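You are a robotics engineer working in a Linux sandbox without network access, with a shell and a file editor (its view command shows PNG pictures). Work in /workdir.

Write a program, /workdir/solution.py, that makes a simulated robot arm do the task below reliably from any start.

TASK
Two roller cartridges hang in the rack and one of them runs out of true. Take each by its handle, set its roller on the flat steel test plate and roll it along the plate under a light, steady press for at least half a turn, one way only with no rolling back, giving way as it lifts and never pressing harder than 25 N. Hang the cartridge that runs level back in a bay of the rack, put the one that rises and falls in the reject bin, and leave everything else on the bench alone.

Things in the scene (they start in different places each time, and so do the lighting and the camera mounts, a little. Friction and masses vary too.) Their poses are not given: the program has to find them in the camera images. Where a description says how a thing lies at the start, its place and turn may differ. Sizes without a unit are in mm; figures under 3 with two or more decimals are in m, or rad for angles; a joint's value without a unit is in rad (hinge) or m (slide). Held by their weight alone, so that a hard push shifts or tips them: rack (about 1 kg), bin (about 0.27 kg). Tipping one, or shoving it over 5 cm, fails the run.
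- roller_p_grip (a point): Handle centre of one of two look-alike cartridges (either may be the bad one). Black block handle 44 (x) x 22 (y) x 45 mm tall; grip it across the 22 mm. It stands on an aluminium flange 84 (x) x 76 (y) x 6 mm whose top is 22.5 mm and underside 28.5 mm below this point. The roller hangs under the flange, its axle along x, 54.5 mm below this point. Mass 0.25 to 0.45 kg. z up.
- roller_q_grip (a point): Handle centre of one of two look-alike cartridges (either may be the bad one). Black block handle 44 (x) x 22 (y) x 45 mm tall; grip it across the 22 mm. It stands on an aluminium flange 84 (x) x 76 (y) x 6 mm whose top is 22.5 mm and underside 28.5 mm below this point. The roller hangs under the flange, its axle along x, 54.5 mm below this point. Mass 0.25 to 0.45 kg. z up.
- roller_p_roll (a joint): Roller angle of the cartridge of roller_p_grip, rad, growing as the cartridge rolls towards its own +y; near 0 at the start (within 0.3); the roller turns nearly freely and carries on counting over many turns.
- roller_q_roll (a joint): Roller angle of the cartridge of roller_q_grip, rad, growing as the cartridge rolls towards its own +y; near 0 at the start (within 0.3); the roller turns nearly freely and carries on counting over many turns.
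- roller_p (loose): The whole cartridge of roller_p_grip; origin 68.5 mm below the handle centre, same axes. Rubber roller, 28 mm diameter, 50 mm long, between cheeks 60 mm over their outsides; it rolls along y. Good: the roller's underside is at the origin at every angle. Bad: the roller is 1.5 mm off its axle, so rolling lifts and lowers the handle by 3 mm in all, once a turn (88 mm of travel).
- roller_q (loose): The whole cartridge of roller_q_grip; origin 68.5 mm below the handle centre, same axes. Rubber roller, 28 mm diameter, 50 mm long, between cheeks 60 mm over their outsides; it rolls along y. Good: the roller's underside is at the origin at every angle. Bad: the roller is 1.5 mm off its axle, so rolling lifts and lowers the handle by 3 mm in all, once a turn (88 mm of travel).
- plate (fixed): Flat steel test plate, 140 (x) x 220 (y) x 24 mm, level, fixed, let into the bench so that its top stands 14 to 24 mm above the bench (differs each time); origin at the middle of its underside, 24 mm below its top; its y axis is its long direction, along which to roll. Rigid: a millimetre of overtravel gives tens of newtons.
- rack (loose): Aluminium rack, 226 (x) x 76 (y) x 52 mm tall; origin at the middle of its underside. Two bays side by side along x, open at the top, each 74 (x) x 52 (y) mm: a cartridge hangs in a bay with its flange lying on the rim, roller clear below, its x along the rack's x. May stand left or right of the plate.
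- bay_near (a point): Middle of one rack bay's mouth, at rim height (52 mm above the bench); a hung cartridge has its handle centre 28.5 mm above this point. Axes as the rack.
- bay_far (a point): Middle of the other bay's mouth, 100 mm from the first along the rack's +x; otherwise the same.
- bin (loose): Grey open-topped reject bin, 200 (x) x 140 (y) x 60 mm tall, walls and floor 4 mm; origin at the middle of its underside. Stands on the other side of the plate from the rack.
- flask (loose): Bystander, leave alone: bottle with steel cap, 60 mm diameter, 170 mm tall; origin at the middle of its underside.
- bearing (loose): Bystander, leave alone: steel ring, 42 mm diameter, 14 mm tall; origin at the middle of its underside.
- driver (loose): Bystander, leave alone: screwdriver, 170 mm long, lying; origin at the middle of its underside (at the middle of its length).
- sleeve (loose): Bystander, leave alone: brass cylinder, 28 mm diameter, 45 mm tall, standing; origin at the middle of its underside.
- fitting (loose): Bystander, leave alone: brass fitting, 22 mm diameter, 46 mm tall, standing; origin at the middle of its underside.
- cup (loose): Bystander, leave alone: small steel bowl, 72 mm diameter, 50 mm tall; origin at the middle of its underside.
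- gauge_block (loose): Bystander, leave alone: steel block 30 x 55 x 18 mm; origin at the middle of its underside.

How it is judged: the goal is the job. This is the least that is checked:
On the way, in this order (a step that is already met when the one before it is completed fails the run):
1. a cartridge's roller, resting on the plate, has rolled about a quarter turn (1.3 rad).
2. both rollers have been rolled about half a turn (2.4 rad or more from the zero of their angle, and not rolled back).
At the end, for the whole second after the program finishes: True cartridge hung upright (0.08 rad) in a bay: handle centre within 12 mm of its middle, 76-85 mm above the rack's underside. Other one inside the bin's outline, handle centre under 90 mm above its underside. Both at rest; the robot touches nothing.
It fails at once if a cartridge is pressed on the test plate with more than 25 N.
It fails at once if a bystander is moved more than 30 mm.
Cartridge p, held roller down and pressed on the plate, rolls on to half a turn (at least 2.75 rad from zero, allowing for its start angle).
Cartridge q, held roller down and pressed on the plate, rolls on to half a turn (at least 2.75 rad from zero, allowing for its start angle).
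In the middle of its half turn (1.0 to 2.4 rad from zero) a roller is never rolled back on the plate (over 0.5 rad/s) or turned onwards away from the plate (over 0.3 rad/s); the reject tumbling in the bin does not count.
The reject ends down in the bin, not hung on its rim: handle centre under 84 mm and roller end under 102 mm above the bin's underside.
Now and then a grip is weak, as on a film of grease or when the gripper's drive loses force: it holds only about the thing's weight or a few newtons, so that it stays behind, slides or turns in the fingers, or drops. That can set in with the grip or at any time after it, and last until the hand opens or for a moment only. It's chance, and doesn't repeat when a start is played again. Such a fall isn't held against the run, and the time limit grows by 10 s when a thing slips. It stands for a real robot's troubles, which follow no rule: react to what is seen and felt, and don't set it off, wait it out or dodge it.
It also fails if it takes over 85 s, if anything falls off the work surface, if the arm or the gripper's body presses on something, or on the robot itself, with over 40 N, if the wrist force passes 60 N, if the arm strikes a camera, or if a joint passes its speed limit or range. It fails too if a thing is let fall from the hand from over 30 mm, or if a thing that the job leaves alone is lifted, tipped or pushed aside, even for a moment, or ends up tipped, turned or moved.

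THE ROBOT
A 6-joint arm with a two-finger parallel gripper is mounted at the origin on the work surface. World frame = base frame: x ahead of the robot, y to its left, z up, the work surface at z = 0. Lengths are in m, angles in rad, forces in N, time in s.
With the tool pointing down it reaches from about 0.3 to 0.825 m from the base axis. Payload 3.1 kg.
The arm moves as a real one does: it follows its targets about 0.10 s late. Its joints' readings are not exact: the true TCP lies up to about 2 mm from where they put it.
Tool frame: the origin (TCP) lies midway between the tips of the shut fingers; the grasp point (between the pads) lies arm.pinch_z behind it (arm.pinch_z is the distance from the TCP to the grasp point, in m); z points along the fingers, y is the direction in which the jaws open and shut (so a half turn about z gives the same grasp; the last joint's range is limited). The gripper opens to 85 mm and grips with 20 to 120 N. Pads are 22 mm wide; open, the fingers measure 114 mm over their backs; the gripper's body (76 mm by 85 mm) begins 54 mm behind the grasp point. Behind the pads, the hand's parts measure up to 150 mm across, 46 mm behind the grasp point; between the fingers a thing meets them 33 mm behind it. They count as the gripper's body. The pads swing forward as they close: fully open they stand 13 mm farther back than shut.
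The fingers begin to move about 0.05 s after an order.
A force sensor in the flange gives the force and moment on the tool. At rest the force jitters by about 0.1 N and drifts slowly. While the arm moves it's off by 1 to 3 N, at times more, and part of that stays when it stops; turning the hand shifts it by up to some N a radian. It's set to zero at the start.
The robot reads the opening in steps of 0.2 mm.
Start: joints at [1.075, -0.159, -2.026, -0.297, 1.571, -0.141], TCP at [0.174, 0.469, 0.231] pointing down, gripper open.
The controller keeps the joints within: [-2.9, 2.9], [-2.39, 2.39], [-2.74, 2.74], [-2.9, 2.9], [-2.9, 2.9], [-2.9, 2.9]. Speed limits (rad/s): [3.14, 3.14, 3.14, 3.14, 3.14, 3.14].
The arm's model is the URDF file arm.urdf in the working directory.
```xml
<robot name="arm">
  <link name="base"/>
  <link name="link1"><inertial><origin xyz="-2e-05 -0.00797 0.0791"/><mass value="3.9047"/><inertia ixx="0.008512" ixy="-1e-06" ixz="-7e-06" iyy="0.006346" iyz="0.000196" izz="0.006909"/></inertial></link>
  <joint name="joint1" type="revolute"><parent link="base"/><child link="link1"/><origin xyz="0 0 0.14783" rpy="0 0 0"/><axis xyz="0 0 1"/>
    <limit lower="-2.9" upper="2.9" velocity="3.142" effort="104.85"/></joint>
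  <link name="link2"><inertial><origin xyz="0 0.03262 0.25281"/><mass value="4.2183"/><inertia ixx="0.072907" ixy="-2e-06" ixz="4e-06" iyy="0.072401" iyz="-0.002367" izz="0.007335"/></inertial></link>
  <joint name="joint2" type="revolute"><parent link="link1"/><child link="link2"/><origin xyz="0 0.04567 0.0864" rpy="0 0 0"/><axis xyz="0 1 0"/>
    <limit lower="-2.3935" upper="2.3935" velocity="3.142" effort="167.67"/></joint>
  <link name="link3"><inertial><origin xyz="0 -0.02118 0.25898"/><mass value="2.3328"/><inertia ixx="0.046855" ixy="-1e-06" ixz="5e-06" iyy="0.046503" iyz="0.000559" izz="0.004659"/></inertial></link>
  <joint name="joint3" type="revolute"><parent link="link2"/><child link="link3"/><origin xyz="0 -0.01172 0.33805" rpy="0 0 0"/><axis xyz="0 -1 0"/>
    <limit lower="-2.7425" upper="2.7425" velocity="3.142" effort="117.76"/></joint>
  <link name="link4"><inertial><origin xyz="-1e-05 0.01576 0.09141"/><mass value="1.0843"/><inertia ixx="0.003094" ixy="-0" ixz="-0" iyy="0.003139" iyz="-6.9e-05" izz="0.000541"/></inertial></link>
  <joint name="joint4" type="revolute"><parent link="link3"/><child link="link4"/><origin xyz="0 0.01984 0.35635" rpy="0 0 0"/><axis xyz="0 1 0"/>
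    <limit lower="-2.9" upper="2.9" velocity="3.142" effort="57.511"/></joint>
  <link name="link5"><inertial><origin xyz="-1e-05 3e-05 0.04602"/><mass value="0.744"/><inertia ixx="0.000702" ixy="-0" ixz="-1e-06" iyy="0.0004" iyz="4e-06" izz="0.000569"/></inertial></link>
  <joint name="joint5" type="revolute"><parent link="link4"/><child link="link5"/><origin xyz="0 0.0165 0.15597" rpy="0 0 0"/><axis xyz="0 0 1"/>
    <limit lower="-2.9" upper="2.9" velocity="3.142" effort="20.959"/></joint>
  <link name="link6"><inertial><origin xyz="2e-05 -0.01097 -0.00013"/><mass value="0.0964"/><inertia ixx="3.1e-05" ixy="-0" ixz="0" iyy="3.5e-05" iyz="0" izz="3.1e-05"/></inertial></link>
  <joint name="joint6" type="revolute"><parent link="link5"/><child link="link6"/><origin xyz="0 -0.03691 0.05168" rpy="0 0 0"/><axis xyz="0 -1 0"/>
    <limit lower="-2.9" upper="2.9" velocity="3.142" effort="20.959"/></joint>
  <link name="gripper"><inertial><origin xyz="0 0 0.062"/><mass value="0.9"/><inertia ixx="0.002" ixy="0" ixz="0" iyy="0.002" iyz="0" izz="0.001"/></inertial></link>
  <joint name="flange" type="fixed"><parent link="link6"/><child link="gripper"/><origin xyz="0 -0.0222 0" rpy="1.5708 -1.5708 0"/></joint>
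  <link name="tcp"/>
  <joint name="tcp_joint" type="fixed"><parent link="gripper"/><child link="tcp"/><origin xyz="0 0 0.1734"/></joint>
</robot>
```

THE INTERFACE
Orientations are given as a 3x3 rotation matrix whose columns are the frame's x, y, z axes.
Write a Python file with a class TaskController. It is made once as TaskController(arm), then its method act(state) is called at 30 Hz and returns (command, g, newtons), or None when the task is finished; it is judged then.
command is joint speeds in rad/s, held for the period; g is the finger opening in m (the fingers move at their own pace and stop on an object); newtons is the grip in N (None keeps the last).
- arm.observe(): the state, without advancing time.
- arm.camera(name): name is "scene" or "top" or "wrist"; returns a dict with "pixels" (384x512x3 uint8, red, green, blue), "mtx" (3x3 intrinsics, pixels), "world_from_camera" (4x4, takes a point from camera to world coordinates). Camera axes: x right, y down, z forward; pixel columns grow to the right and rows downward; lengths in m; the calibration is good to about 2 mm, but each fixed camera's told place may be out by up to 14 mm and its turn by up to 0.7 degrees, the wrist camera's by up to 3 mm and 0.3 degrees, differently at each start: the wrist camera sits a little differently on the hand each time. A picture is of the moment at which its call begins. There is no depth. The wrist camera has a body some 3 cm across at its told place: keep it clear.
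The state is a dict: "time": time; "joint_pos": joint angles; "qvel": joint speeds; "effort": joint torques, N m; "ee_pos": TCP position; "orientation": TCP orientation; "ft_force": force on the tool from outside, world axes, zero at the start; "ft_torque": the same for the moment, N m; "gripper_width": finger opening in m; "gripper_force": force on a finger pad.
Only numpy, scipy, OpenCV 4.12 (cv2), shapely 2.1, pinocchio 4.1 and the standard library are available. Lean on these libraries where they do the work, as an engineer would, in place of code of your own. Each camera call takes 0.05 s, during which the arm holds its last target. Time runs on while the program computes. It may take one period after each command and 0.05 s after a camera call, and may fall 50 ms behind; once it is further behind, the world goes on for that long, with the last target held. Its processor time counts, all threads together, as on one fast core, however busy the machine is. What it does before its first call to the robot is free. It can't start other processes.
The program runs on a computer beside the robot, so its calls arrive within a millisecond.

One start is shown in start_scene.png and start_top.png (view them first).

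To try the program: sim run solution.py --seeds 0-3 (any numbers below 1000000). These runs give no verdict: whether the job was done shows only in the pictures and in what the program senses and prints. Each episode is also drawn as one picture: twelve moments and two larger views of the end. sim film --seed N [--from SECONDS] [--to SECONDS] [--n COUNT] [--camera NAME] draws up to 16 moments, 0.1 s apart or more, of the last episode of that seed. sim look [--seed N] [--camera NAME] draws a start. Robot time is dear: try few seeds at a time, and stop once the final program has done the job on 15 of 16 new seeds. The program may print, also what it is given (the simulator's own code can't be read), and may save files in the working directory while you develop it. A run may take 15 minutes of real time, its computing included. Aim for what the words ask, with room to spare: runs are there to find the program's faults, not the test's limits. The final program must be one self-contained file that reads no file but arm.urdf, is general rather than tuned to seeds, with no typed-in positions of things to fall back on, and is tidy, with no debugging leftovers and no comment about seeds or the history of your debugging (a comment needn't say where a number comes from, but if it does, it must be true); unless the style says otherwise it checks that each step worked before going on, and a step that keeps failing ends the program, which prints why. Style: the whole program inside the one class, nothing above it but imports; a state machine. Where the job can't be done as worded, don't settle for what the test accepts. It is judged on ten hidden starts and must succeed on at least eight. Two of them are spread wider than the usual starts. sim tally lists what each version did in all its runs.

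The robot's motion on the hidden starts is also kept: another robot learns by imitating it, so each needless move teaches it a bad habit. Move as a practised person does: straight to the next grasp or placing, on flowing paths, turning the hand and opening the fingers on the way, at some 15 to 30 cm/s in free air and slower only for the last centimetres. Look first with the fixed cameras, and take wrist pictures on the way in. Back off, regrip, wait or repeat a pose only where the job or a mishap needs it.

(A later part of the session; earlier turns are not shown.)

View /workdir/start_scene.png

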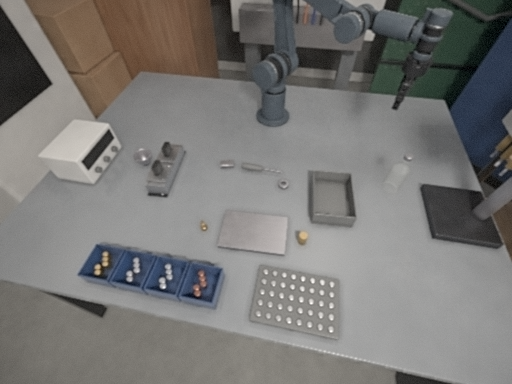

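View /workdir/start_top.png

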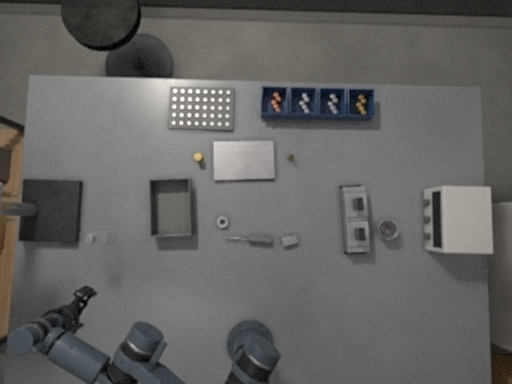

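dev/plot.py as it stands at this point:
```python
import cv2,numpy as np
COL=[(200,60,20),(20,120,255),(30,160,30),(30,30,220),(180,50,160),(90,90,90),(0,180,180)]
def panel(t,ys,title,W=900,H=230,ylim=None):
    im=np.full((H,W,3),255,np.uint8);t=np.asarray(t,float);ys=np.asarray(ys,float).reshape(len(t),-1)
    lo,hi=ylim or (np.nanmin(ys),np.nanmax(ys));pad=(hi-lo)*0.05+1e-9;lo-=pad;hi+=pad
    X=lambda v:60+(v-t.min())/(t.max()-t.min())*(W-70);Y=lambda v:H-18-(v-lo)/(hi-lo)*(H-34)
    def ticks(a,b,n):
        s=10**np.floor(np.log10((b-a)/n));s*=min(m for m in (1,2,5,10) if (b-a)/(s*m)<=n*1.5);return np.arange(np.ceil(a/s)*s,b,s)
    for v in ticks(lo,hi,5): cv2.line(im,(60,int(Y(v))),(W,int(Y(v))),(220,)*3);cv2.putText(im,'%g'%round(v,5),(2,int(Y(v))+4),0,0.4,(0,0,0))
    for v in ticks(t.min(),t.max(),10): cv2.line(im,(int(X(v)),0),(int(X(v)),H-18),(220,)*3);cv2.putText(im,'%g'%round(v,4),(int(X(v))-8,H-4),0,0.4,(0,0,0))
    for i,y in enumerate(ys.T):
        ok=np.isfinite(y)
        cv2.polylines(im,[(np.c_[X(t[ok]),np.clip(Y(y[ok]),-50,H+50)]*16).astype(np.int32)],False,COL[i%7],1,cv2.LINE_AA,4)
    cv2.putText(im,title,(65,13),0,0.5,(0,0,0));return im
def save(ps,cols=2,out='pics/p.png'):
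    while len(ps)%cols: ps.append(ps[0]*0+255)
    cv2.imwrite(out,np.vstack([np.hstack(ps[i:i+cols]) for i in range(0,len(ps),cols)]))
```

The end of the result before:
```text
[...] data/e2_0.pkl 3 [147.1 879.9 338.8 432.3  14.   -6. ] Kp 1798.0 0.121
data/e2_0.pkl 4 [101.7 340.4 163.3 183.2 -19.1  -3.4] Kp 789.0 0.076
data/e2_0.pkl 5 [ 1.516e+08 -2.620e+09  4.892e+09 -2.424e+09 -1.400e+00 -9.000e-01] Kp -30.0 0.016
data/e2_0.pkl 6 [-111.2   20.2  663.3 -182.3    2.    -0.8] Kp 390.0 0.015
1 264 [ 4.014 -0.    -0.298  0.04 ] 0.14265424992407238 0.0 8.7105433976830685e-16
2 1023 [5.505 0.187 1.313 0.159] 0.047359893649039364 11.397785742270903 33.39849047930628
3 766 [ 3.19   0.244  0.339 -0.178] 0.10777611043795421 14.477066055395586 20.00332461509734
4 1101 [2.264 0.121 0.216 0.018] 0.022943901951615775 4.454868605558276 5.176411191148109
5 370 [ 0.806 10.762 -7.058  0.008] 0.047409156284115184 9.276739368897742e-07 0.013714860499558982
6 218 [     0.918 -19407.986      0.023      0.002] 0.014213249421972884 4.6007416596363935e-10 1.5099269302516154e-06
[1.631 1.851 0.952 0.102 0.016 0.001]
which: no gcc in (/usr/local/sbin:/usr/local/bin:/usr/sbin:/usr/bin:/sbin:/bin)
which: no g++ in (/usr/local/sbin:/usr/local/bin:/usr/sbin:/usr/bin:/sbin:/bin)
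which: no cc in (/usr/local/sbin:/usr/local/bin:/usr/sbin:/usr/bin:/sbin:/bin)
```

```bash
cd /workdir; cat > dev/z.py <<'E'
import pickle,numpy as np
from plot import *
import pinocchio as pin
m=pin.buildModelFromUrdf('arm.urdf');da=m.createData();fid=m.getFrameId('tcp')
Kp=np.array([1490,2400,1750,750,300,390]);ps=[]
for s,t0,t1 in ((0,11,18),(0,41,55),(1,51,58),(1,21.5,28)):
    d=pickle.load(open(f'data/e2_{s}.pkl','rb'));LL=[l for l in d['log'] if t0<l['time']<t1]
    A=lambda k:np.array([l[k] for l in LL]);q=A('joint_pos');t=A('time')
    g=np.array([pin.computeGeneralizedGravity(m,da,x).copy() for x in q]);r=A('q_t')
    rd=0.2*np.roll(r,1,0)+0.6*np.roll(r,2,0)+0.2*np.roll(r,3,0)
    I=A('effort')-g-Kp*(rd-q)+0.04*Kp*np.gradient(q,t,axis=0)
    F=A('ft_force')-A('ft_force')[:10].mean(0)
    ps+=[panel(t[4:],I[4:,:4],'I',H=330),panel(t,np.c_[F,A('ft_force')[:,2]],'F',H=330)]
save(ps)
E
python3 dev/z.py
```

View /workdir/pics/p.png

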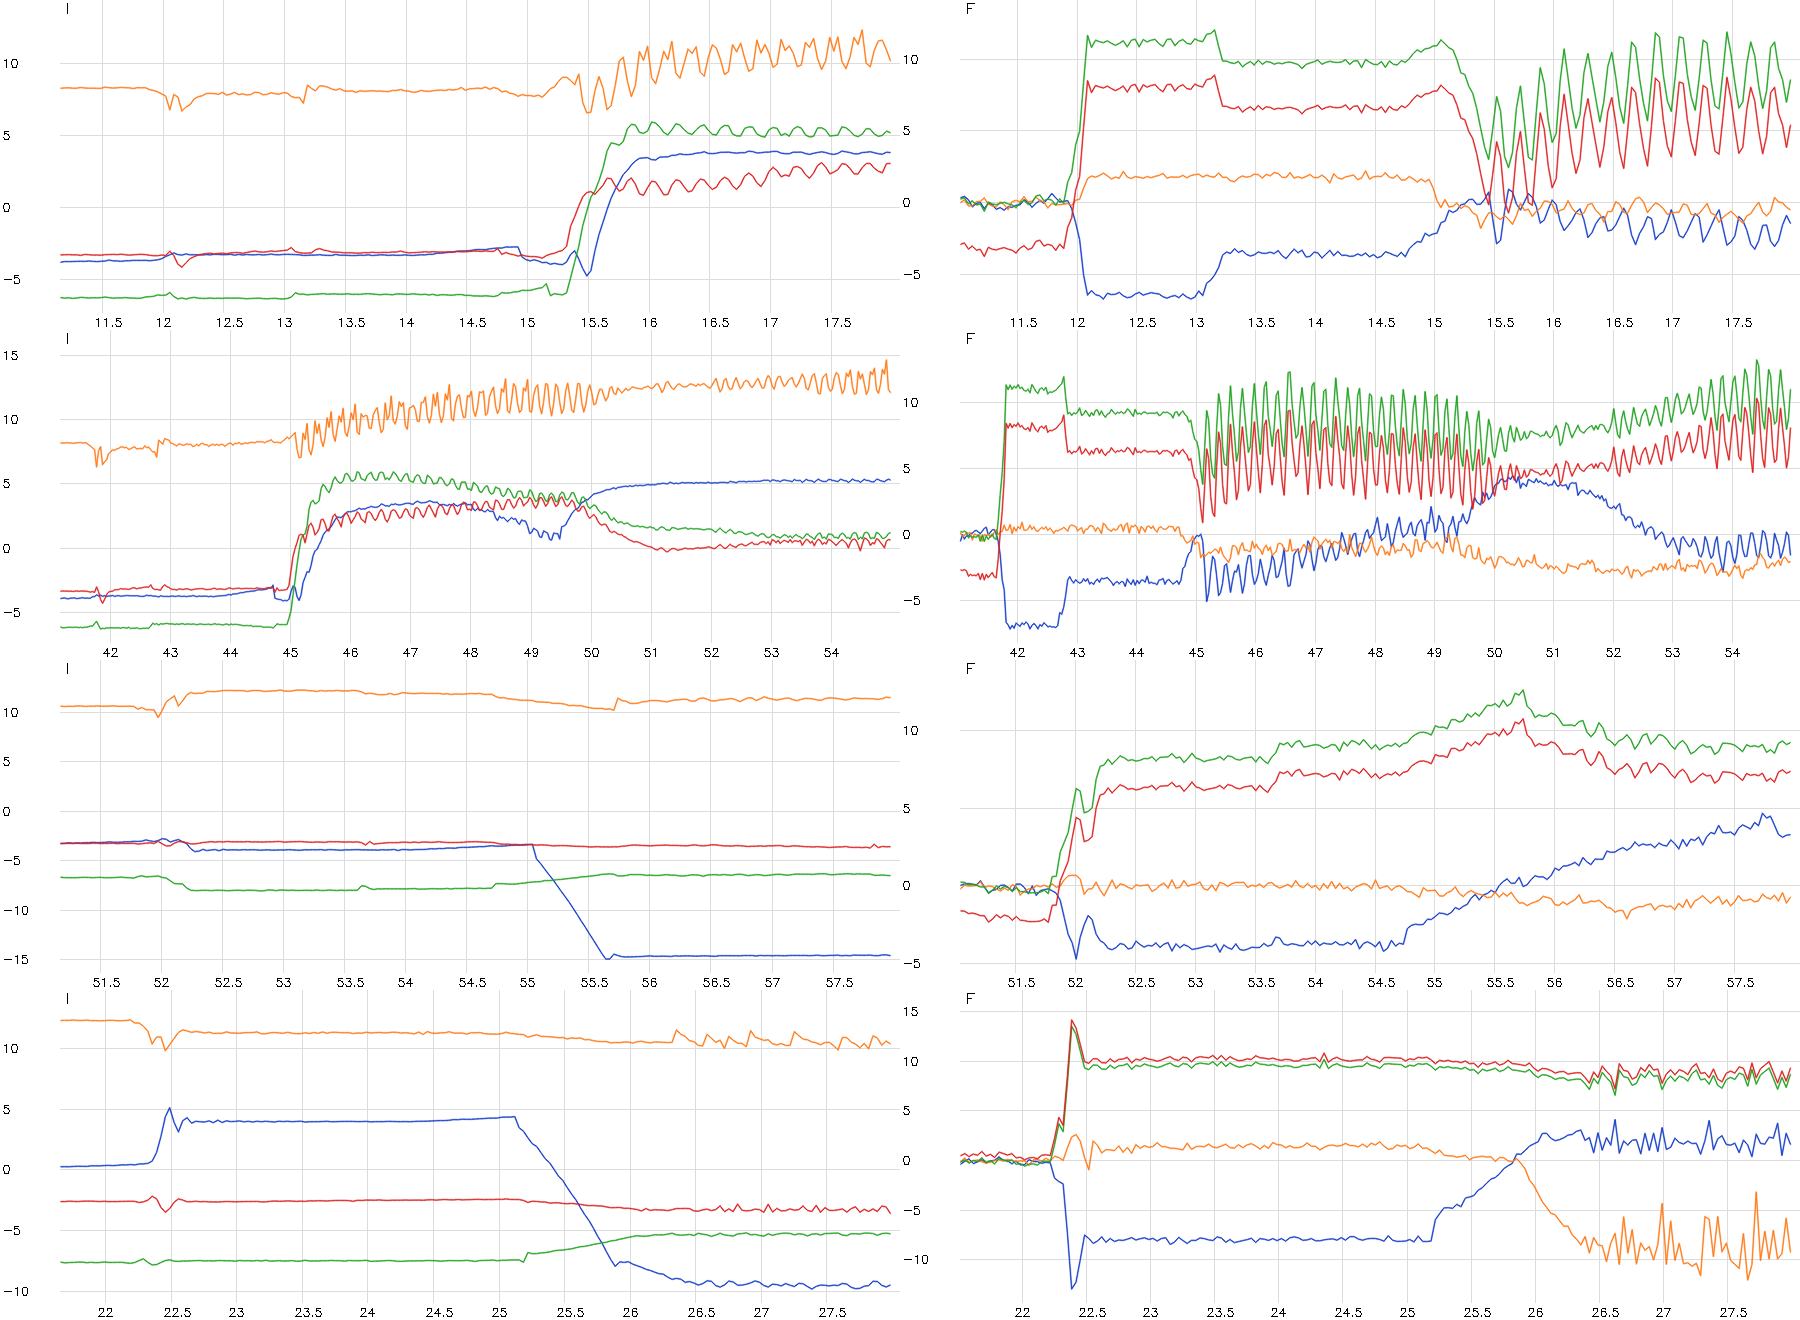

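```bash
cd /workdir; cat > dev/plant.py <<'E'
import numpy as np, pinocchio as pin
m=pin.buildModelFromUrdf('/workdir/arm.urdf');da=m.createData();fid=m.getFrameId('tcp')
DOWN=np.diag([1,-1,-1.]);dt=1/30
def rz(a): c,s=np.cos(a),np.sin(a); return np.array([[c,-s,0],[s,c,0],[0,0,1]])
def fk(q):
    J=pin.computeFrameJacobian(m,da,q,fid,pin.LOCAL_WORLD_ALIGNED);M=pin.updateFramePlacement(m,da,fid);return M.translation.copy(),M.rotation.copy(),J
def ik(p,R,q,n=2):
    q=q.copy()
    for _ in range(n):
        a,b,J=fk(q);q+=np.linalg.solve(J,np.r_[p-a,pin.log3(R@b.T)])
    return q
KP=np.array([1490,2400,1750,750,300,390.]);F0=np.array([4,5.5,3.2,2.26,.85,.92]);F1=np.array([0,.187,.244,.121,0,0])
class Plant:
    def __init__(s,p,yaw,gap,ecc,phase,rng,w=3.3,K=55e3,slip=None,var=0.12):
        s.q=ik(p,rz(yaw)@DOWN,np.array([np.arctan2(p[1],p[0]),0.2,-1.6,-0.2,1.57,0]),15);s.v=np.zeros(6);s.r=s.q.copy();s.hist=[s.r.copy()]*30
        s.I=np.zeros(6);s.R=rz(yaw);s.z0=p[2]-gap;s.ecc,s.ph,s.w,s.K=ecc,phase,w,K;s.s=0;s.xs=0;s.rng=rng;s.N=0;s.Ft=np.zeros(3);s.tau=np.zeros(6)
        s.kp=KP*rng.uniform(1-var,1+var,6);s.fs=rng.uniform(1-var,1+var,6);s.slip=slip;s.sl=0;s.t=0;s.bias=rng.normal(0,1.5,3);s.drift=np.zeros(3);s.peak=0;s.low=99
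    def state(s):
        p,R,J=fk(s.q);s.drift+=s.rng.normal(0,0.02,3)
        F=s.Ft-[0,0,s.w]
        return dict(time=s.t,joint_pos=s.q+s.rng.normal(0,8e-6,6),qvel=s.v+s.rng.normal(0,1.5e-3,6),ee_pos=p+s.rng.normal(0,5e-6,3),orientation=R,effort=s.tau+pin.computeGeneralizedGravity(m,da,s.q)+s.rng.normal(0,.02,6),ft_force=F+s.bias+s.drift+s.rng.normal(0,0.25,3))
    def step(s,cmd):
        n=25;h=dt/n;p,R,J=fk(s.q);arm=R[:,2]*0.052;Jc=J[:3]+np.cross(J[3:].T,arm).T;pc=p+arm+[0,0,0.052]
        M=pin.crba(m,da,s.q);M=np.triu(M)+np.triu(M,1).T+np.diag([.6,.8,.5,.15,.05,.05]);g=pin.computeGeneralizedGravity(m,da,s.q).copy()
        kd=0.04*s.kp;A=np.linalg.inv(M+np.diag(kd*h)+h*150*np.outer(Jc[2],Jc[2])*(s.N>0));q0=s.q.copy();lam=np.zeros(6);dg=np.diag(A)
        for i in range(n):
            s.r=s.r+cmd*h;s.hist=s.hist[1:]+[s.r];rd=s.hist[-14]
            z=pc[2]+Jc[2]@(s.q-q0);vc=Jc@s.v
            hs=s.ecc*np.sin(s.s/.014+s.ph);sl=s.ecc/.014*np.cos(s.s/.014+s.ph)
            pen=s.z0+hs-z-s.sl;vy=vc@s.R[:,1];vx=vc@s.R[:,0]
            s.N=max(0,s.K*pen-150*(vc[2]-sl*vy)) if pen>0 else 0
            if s.slip is not None and s.t>s.slip and s.sl<0.005 and s.N>s.w+3: s.sl+=(s.N-s.w-3)/s.K;s.N=s.w+3
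            if pen>0: s.s+=vy*h
            s.xs=np.clip(s.xs+vx*h-s.xs*abs(vy)*h/0.003,-.7*s.N/3e4,.7*s.N/3e4)
            s.Ft=s.R@[-3e4*s.xs,-(sl+0.05*np.tanh(vy/1e-3))*s.N,s.N];F=s.Ft-[0,0,s.w];ext=Jc.T@F
            if np.linalg.norm(F)<5: s.I+=3.6*s.kp*(0.5*(s.hist[0]+s.hist[0])-0.04*cmd-s.q)*h
            drive=s.kp*(rd-s.q)+s.I
            fr=(F0+F1*np.abs(g-ext))*s.fs*(1+0.13*np.exp(-np.abs(s.v)/0.002))*h
            v=s.v+A@((drive-kd*s.v+ext)*h+lam)
            for _ in range(2):
                for j in range(6):
                    new=min(max(lam[j]-v[j]/dg[j],-fr[j]),fr[j]);v+=A[:,j]*(new-lam[j]);lam[j]=new
            s.v=v;s.q=s.q+v*h;s.tau=drive-kd*v
        s.t+=dt
E
cat > dev/tune.py <<'E'
import os;os.environ['OPENBLAS_NUM_THREADS']='1'
from plant import *
from plot import *
from multiprocessing import Pool
import sys
DEF=dict(press=11,kp=0.07e-3,ki=0.6e-3,gam=0.35,kap=0.8,v=0.014,vd=0.006,vg=0.004,acc=0.012,ff=1,kv=0.6e-3,v0=0.0006,slip=None,slow=5,thr=2.5)
def run(a):
    seed,P=a;P={**DEF,**P};rng=np.random.default_rng(seed)
    x,y=rng.uniform(.44,.68),rng.uniform(-.14,.14);yaw=np.arctan2(y,x)+rng.normal(0,.12 if seed%3 else .4)
    d=rz(yaw)[:,1];p=np.array([x,y,.075])-0.055*d;R=rz(yaw)@DOWN
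    pl=Plant(p,yaw,rng.uniform(.007,.010),0.0015*(seed%4>0),rng.uniform(0,6.28),rng,w=rng.uniform(2.5,4.4),K=rng.uniform(35e3,70e3),slip=P['slip'])
    qt=pl.q.copy();log=[];Fs=[];slack=np.zeros(6)
    def go(pp):
        nonlocal qt
        q=ik(pp,R,qt)+slack;pl.step((q-qt)/dt);qt=q
    while True:
        st=pl.state();Fs.append(st['ft_force'])
        if len(Fs)>12:
            f0=np.mean(Fs[-14:-4],0)
            if Fs[-1][2]-f0[2]>P['thr']: break
        p=p+(d*P['vg']-[0,0,P['vd']])*dt;go(p)
    p[2]=st['ee_pos'][2]+P.get('back',0);p0=st['ee_pos'].copy();v=P['vg'];H=np.diag([1e-3,.3,.3]);b=np.zeros(3);pend=np.zeros(6);ef=0
    for i in range(700):
        F=st['ft_force']-f0;e=F[2]-P['press'];s=(st['ee_pos']-p0)@d;ef+=0.5*(e-ef)
        if s>0.092: break
        u=np.array([1,np.cos(s/.014),np.sin(s/.014)]);hh=st['ee_pos'][2]-p0[2]+F[2]/55e3
        H+=np.outer(u,u)*(v/0.014)*100;b+=u*hh*(v/0.014)*100;c=np.linalg.solve(H,b)
        ph=(s+v*0.12)/.014;slope=np.clip((c[2]*np.cos(ph)-c[1]*np.sin(ph))/.014,-.12,.12)*P['ff']
        want=P['v']*np.clip(1.4-abs(ef)/P['slow'],0.15,1);v+=np.clip(want-v,-0.08*dt,P['acc']*dt)
        p=p+(d*v+[0,0,slope*v+P['ki']*e])*dt
        _,_,J=fk(st['joint_pos']);qd=np.linalg.solve(J,np.r_[d*v+[0,0,slope*v+P['kv']*ef],0,0,0])
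        load=pin.computeGeneralizedGravity(m,da,st['joint_pos'])-J[:3].T@(F-[0,0,3.4])-J[3:].T@np.cross([0,0,-.052],F)
        fr=st['effort']-load+KP*pend;sg=np.sign(qd)
        short=np.maximum(P['kap']*(F0+F1*np.abs(load))-sg*fr,0)
        inc=P['gam']*np.clip(qd/P['v0'],-1,1)*short/KP*[0,1,1,1,0,0];slack=slack+inc;pend=0.8*inc+0.2*pend
        log.append([pl.t,pl.N,s*1e3,hh*1e3,v*1e3,*slack[1:4]*1e3,*pl.tau[1:4]])
        go(p+[0,0,P['kp']*e]);st=pl.state()
    return np.array(log)
def ev(P,pool,n=24,plot=False):
    Ls=pool.map(run,[(s,P) for s in range(n)])
    mx=[L[:,1].max() for L in Ls];mn=[L[L[:,2]>6,1].min() for L in Ls];sd=[L[L[:,2]>6,1].std() for L in Ls]
    print(P,'max %.1f/%.1f min %.1f/%.1f sd %.2f/%.2f T %.1f'%(max(mx),np.mean(mx),min(mn),np.mean(mn),max(sd),np.mean(sd),np.mean([len(L) for L in Ls])/30),flush=True)
    if plot:
        ps=[]
        for k in list(np.argsort(mx)[-3:])+list(np.argsort(mn)[:3]):
            L=Ls[k];ps+=[panel(L[:,0],L[:,[1,3,4]],'%d N h v'%k),panel(L[:,0],L[:,5:],'slack tau')]
        save(ps)
if __name__=='__main__':
    with Pool(4) as pool:
        for a in sys.argv[1:]: ev(eval('dict(%s)'%a),pool,plot=True)
E
time python3 dev/tune.py "gam=0,ff=0" "gam=0" "ff=0" ""
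```

View /workdir/pics/p.png

```text
{'gam': 0, 'ff': 0} max 21.6/16.7 min 0.0/6.7 sd 3.96/1.80 T 7.9
{'gam': 0} max 21.4/16.3 min 0.0/7.5 sd 3.62/1.26 T 7.6
{'ff': 0} max 19.0/14.4 min 4.7/7.4 sd 2.14/1.39 T 7.2
{} max 18.1/13.7 min 4.6/8.4 sd 1.56/0.85 T 7.1

real	0m15.637s
user	0m53.383s
sys	0m0.156s
```

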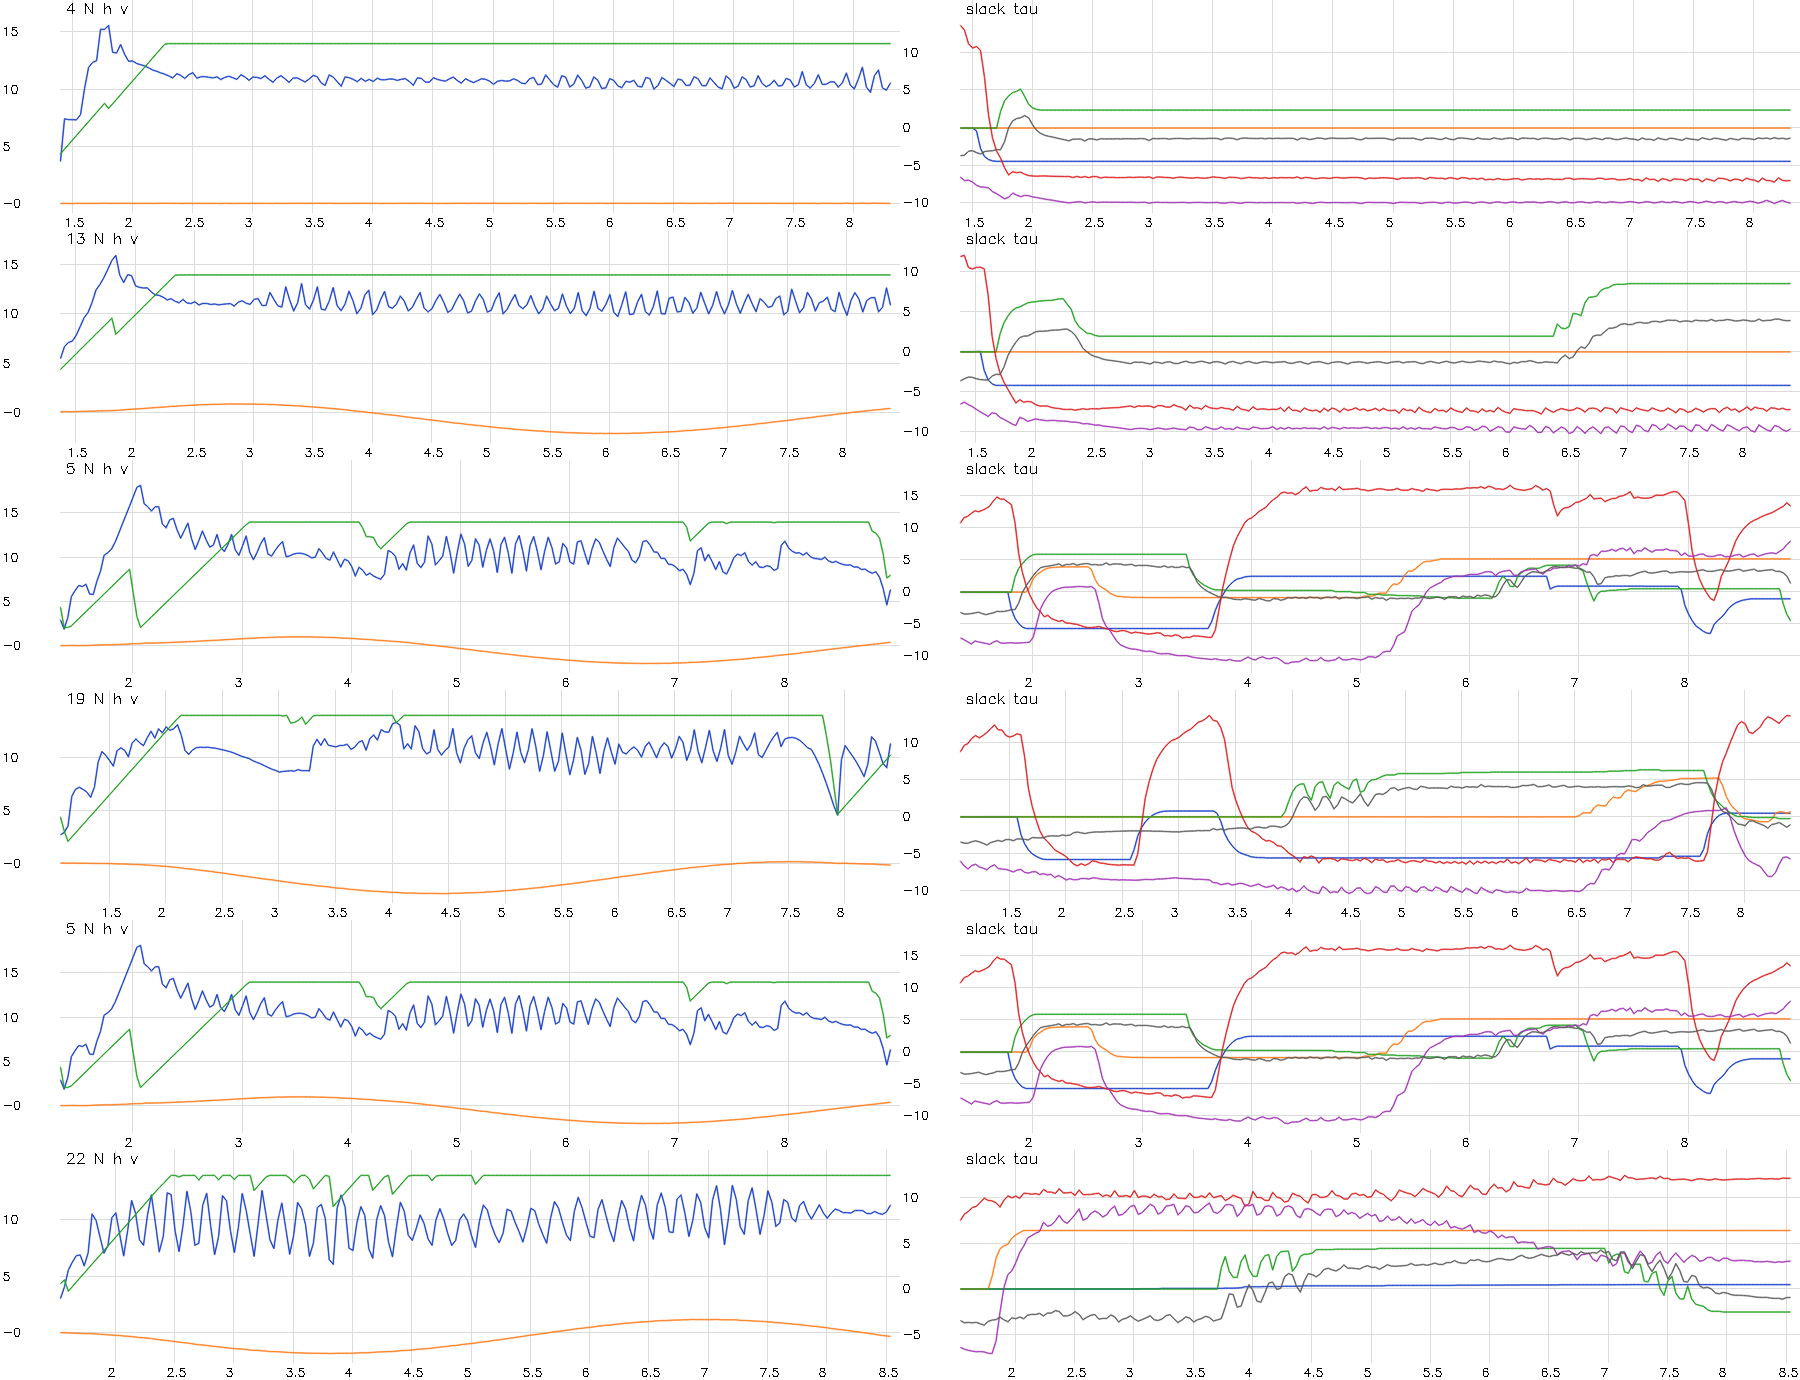

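```bash
cd /workdir; time python3 dev/tune.py "kp=0" "kp=0.03e-3" "kp=0.03e-3,ki=0.3e-3" "kp=0,ki=0.3e-3" "kp=0.03e-3,ki=0.4e-3,kap=0.9" "kp=0.03e-3,ki=0.4e-3,kap=0.9,gam=0.5" "kp=0.03e-3,ki=0.4e-3,kap=0.9,kv=0.3e-3" "kp=0.03e-3,ki=0.4e-3,kap=0.9,kv=1.2e-3" "kp=0.03e-3,ki=0.4e-3,kap=0.9,v0=0.0002" "kp=0.03e-3,ki=0.4e-3,kap=0.9,back=-0.0003" "kp=0.03e-3,ki=0.4e-3,kap=0.9,vd=0.01" "kp=0.03e-3,ki=0.4e-3,kap=0.9,v=0.02" "kp=0.03e-3,ki=0.4e-3,kap=0.9,press=9"  "kp=0.03e-3,ki=0.4e-3,kap=0.9,slip=3.5"
```

View /workdir/pics/p.png

```text
{'kp': 0} max 18.9/14.0 min 3.8/8.8 sd 1.34/0.56 T 7.2
{'kp': 3e-05} max 18.5/13.8 min 4.1/8.9 sd 1.30/0.63 T 7.2
{'kp': 3e-05, 'ki': 0.0003} max 19.1/14.0 min 4.2/8.4 sd 1.74/0.76 T 7.3
{'kp': 0, 'ki': 0.0003} max 19.2/14.2 min 4.2/8.5 sd 1.61/0.66 T 7.4
{'kp': 3e-05, 'ki': 0.0004, 'kap': 0.9} max 18.0/13.7 min 4.3/8.7 sd 1.29/0.68 T 7.2
{'kp': 3e-05, 'ki': 0.0004, 'kap': 0.9, 'gam': 0.5} max 16.8/13.4 min 5.9/8.9 sd 1.23/0.69 T 7.2
{'kp': 3e-05, 'ki': 0.0004, 'kap': 0.9, 'kv': 0.0003} max 17.4/12.8 min 6.1/8.9 sd 1.21/0.66 T 7.2
{'kp': 3e-05, 'ki': 0.0004, 'kap': 0.9, 'kv': 0.0012} max 19.0/14.4 min 4.4/8.6 sd 1.40/0.73 T 7.3
{'kp': 3e-05, 'ki': 0.0004, 'kap': 0.9, 'v0': 0.0002} max 18.0/13.6 min 5.3/8.9 sd 1.17/0.67 T 7.2
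{'kp': 3e-05, 'ki': 0.0004, 'kap': 0.9, 'back': -0.0003} max 18.2/13.7 min 5.1/8.6 sd 1.27/0.68 T 7.1
{'kp': 3e-05, 'ki': 0.0004, 'kap': 0.9, 'vd': 0.01} max 18.1/13.9 min 5.3/8.8 sd 1.36/0.69 T 7.1
{'kp': 3e-05, 'ki': 0.0004, 'kap': 0.9, 'v': 0.02} max 18.5/13.7 min 4.8/8.6 sd 1.46/0.67 T 5.4
{'kp': 3e-05, 'ki': 0.0004, 'kap': 0.9, 'press': 9} max 16.4/12.5 min 0.0/4.8 sd 2.05/1.00 T 7.3
{'kp': 3e-05, 'ki': 0.0004, 'kap': 0.9, 'slip': 3.5} max 20.7/16.7 min 0.0/4.6 sd 3.85/2.62 T 9.2

real	0m44.748s
user	2m35.057s
sys	0m0.187s
```

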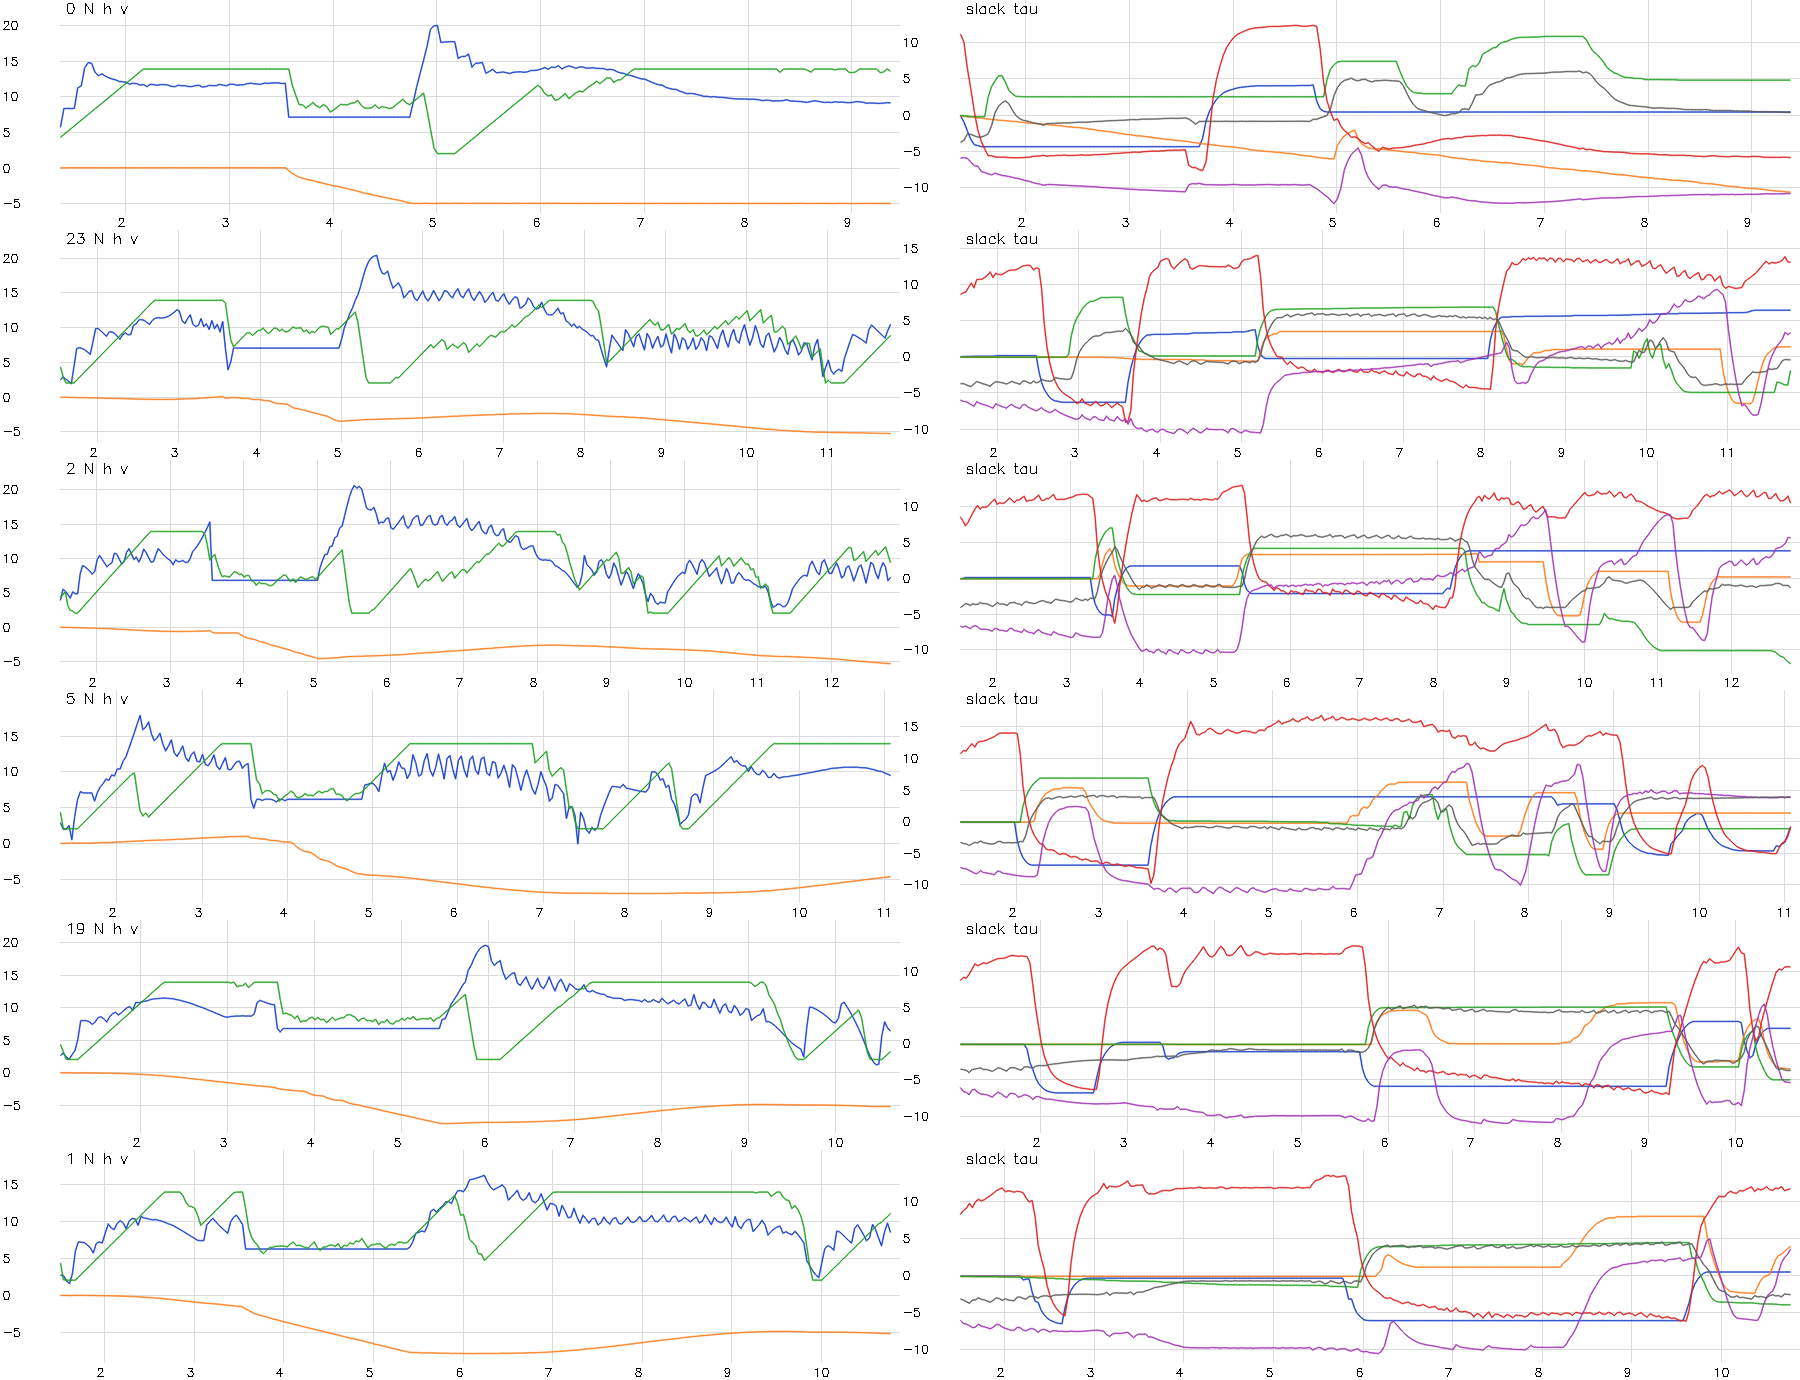

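```bash
cd /workdir; python3 - <<'E'
s=open('dev/tune.py').read()
s=s.replace("DEF=dict(press=11,kp=0.07e-3,ki=0.6e-3,gam=0.35,kap=0.8,v=0.014,vd=0.006,vg=0.004,acc=0.012,ff=1,kv=0.6e-3,v0=0.0006,slip=None,slow=5,thr=2.5)",
"DEF=dict(press=11.5,kp=0.02e-3,ki=0.5e-3,gam=0.5,kap=0.9,v=0.016,vd=0.008,vg=0.004,acc=0.012,ff=1,kv=0.3e-3,v0=0.0003,slip=None,slow=5,thr=2.5,hi=1.0e-3,forget=0.025,prior=0.3,lead=0.12,lo=5,back=-0.0002)")
s=s.replace("H=np.diag([1e-3,.3,.3]);b=np.zeros(3)","H=np.zeros((2,2));b=np.zeros(2);last=None")
a=s.index("        u=np.array([1,np.cos");z=s.index("        want=")
s=s[:a]+'''        hh=st['ee_pos'][2]-p0[2]+F[2]/55e3
        if last is None: last=(s,hh)
        if s-last[0]>0.001:
            ds=s-last[0];g=(hh-last[1])/ds;ph=(s-ds/2)/.014;u=np.array([np.cos(ph),np.sin(ph)]);last=(s,hh)
            if abs(g)<0.16:
                k=np.exp(-ds/P['forget']);H=H*k+np.outer(u,u);b=b*k+u*g
        c=np.linalg.solve(H+P['prior']*np.eye(2),b)
        ph=(s+v*P['lead'])/.014;slope=np.clip(c@[np.cos(ph),np.sin(ph)],-.11,.11)*P['ff']
'''+s[z:]
s=s.replace("P['ki']*e])*dt","P['ki']*max(e,-P['lo'])+P['hi']*max(e-2,0)])*dt")
s=s.replace("*short/KP*[0,1,1,1,0,0]","*short/KP*[0,1,1,1,0,0]*(sg*(st['joint_pos']-qp)/dt<np.maximum(0.5*abs(qd),0.001));qp=st['joint_pos']")
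s=s.replace("pend=np.zeros(6);ef=0","pend=np.zeros(6);ef=0;qp=st['joint_pos']")
open('dev/tune.py','w').write(s)
E
time python3 dev/tune.py "" "prior=0.1" "prior=1" "hi=0" "hi=2e-3" "ki=0.8e-3" "kp=0" "lo=3" "acc=0.007" "lead=0.2" "press=12" "vd=0.012" "vd=0.016" "slip=1" "slip=3.5,lo=3" "slip=3.5"
```

View /workdir/pics/p.png

```text
{} max 15.9/12.9 min 6.3/9.3 sd 1.15/0.58 T 6.4
{'prior': 0.1} max 15.6/12.9 min 6.6/9.3 sd 1.18/0.59 T 6.4
{'prior': 1} max 16.2/13.1 min 5.6/9.2 sd 1.27/0.63 T 6.4
{'hi': 0} max 15.9/13.0 min 6.5/9.4 sd 1.14/0.57 T 6.4
{'hi': 0.002} max 15.9/12.9 min 6.6/9.4 sd 1.14/0.58 T 6.4
{'ki': 0.0008} max 16.5/13.1 min 7.0/9.5 sd 1.16/0.56 T 6.4
{'kp': 0} max 16.4/13.1 min 6.0/9.3 sd 1.15/0.55 T 6.4
{'lo': 3} max 16.2/13.0 min 6.7/9.3 sd 1.13/0.59 T 6.4
{'acc': 0.007} max 16.3/13.0 min 6.2/9.3 sd 1.15/0.58 T 6.7
{'lead': 0.2} max 15.9/12.9 min 6.6/9.4 sd 1.15/0.59 T 6.4
{'press': 12} max 16.5/13.5 min 7.5/9.8 sd 1.24/0.58 T 6.4
{'vd': 0.012} max 15.2/12.6 min 7.3/9.5 sd 1.16/0.57 T 6.3
{'vd': 0.016} max 16.7/12.9 min 7.4/9.5 sd 1.18/0.56 T 6.3
{'slip': 1} max 17.5/13.6 min 2.4/6.1 sd 2.38/1.77 T 7.5
{'slip': 3.5, 'lo': 3} max 18.0/14.0 min 0.5/5.3 sd 2.63/2.17 T 7.9
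{'slip': 3.5} max 17.9/14.1 min 1.7/5.5 sd 2.59/2.07 T 7.6

real	0m47.569s
user	2m43.010s
sys	0m0.236s
```

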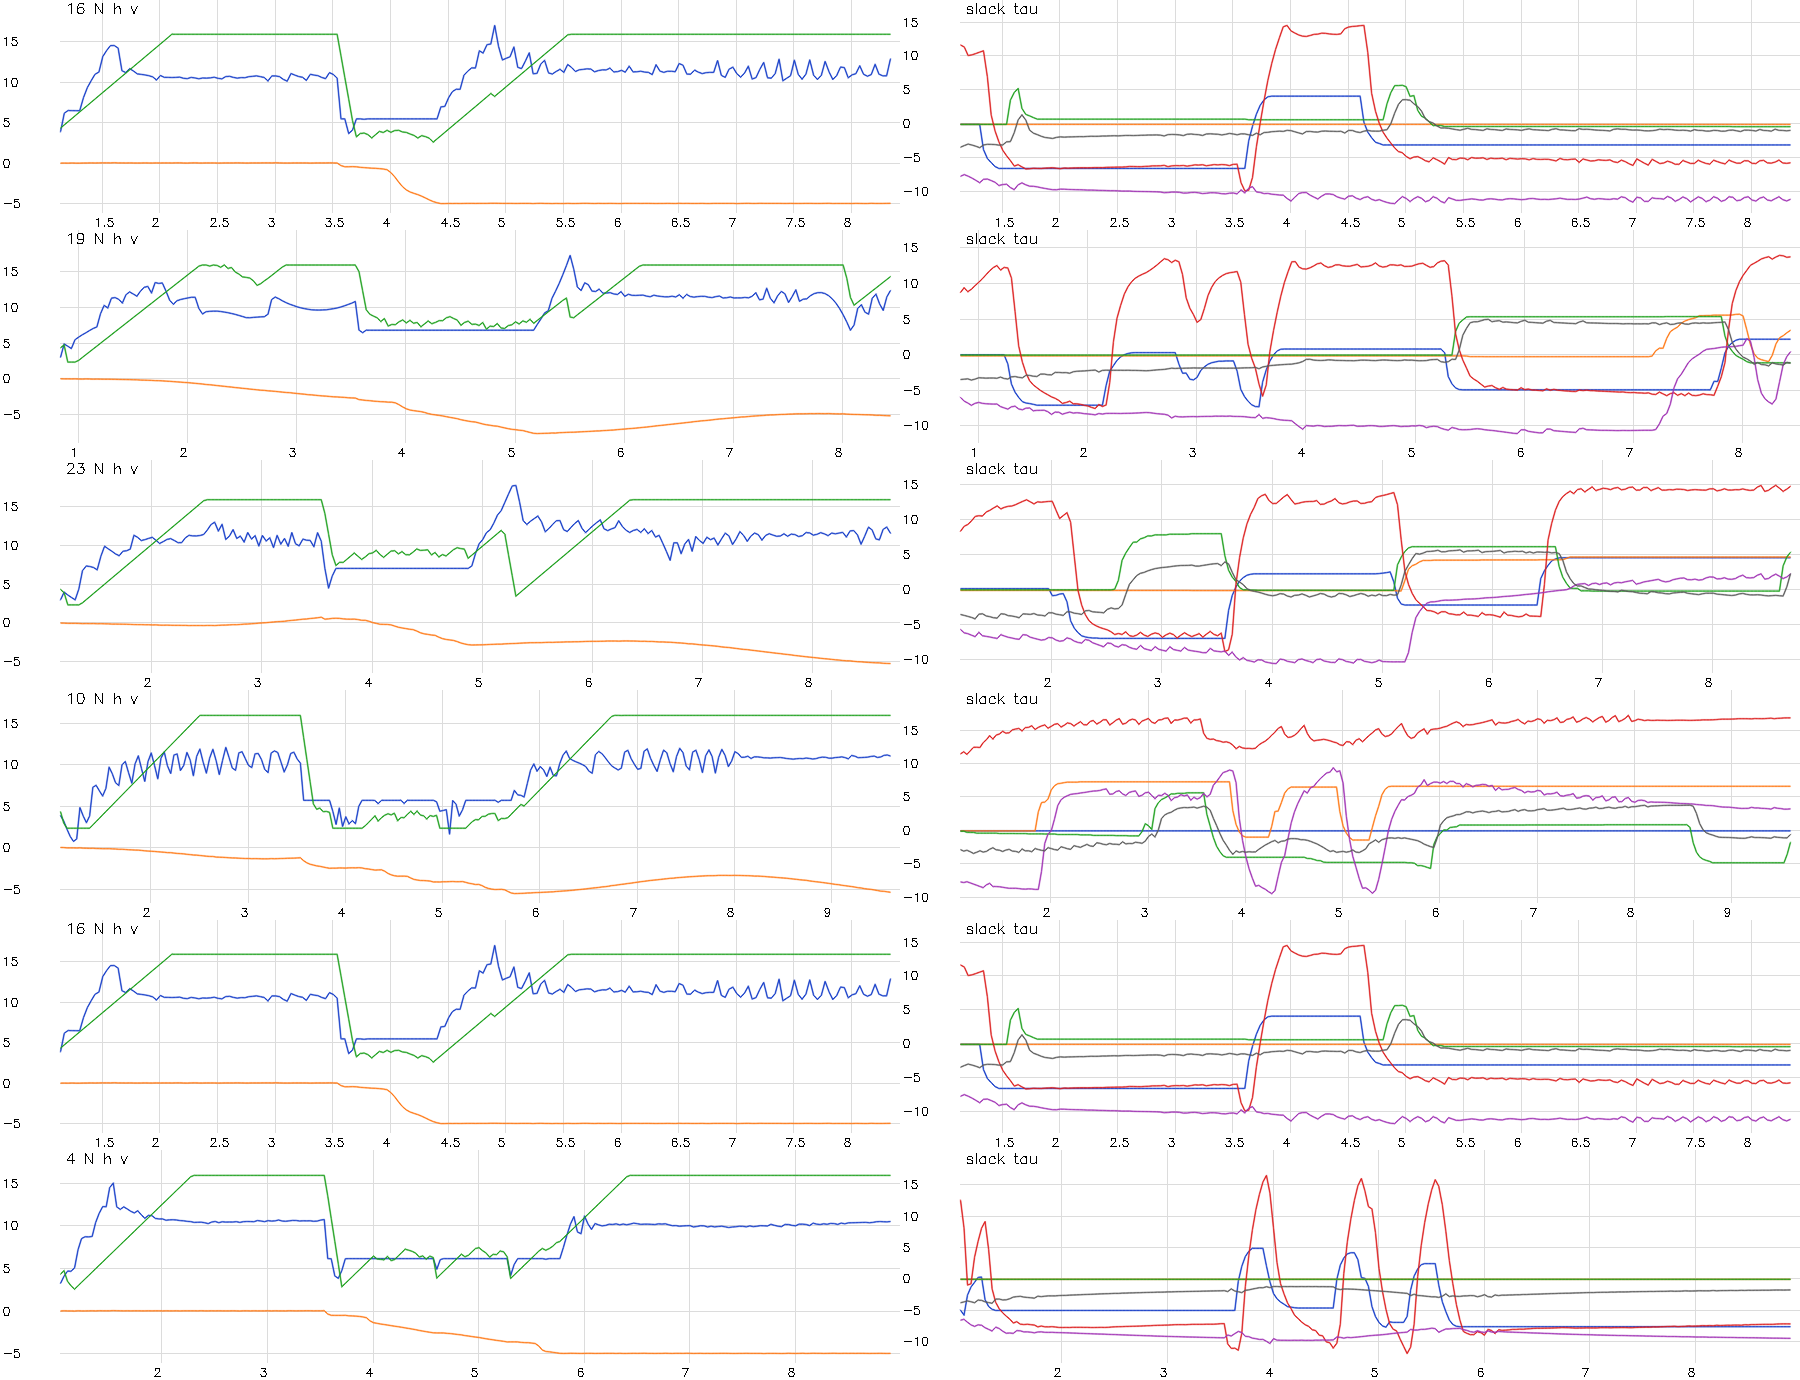

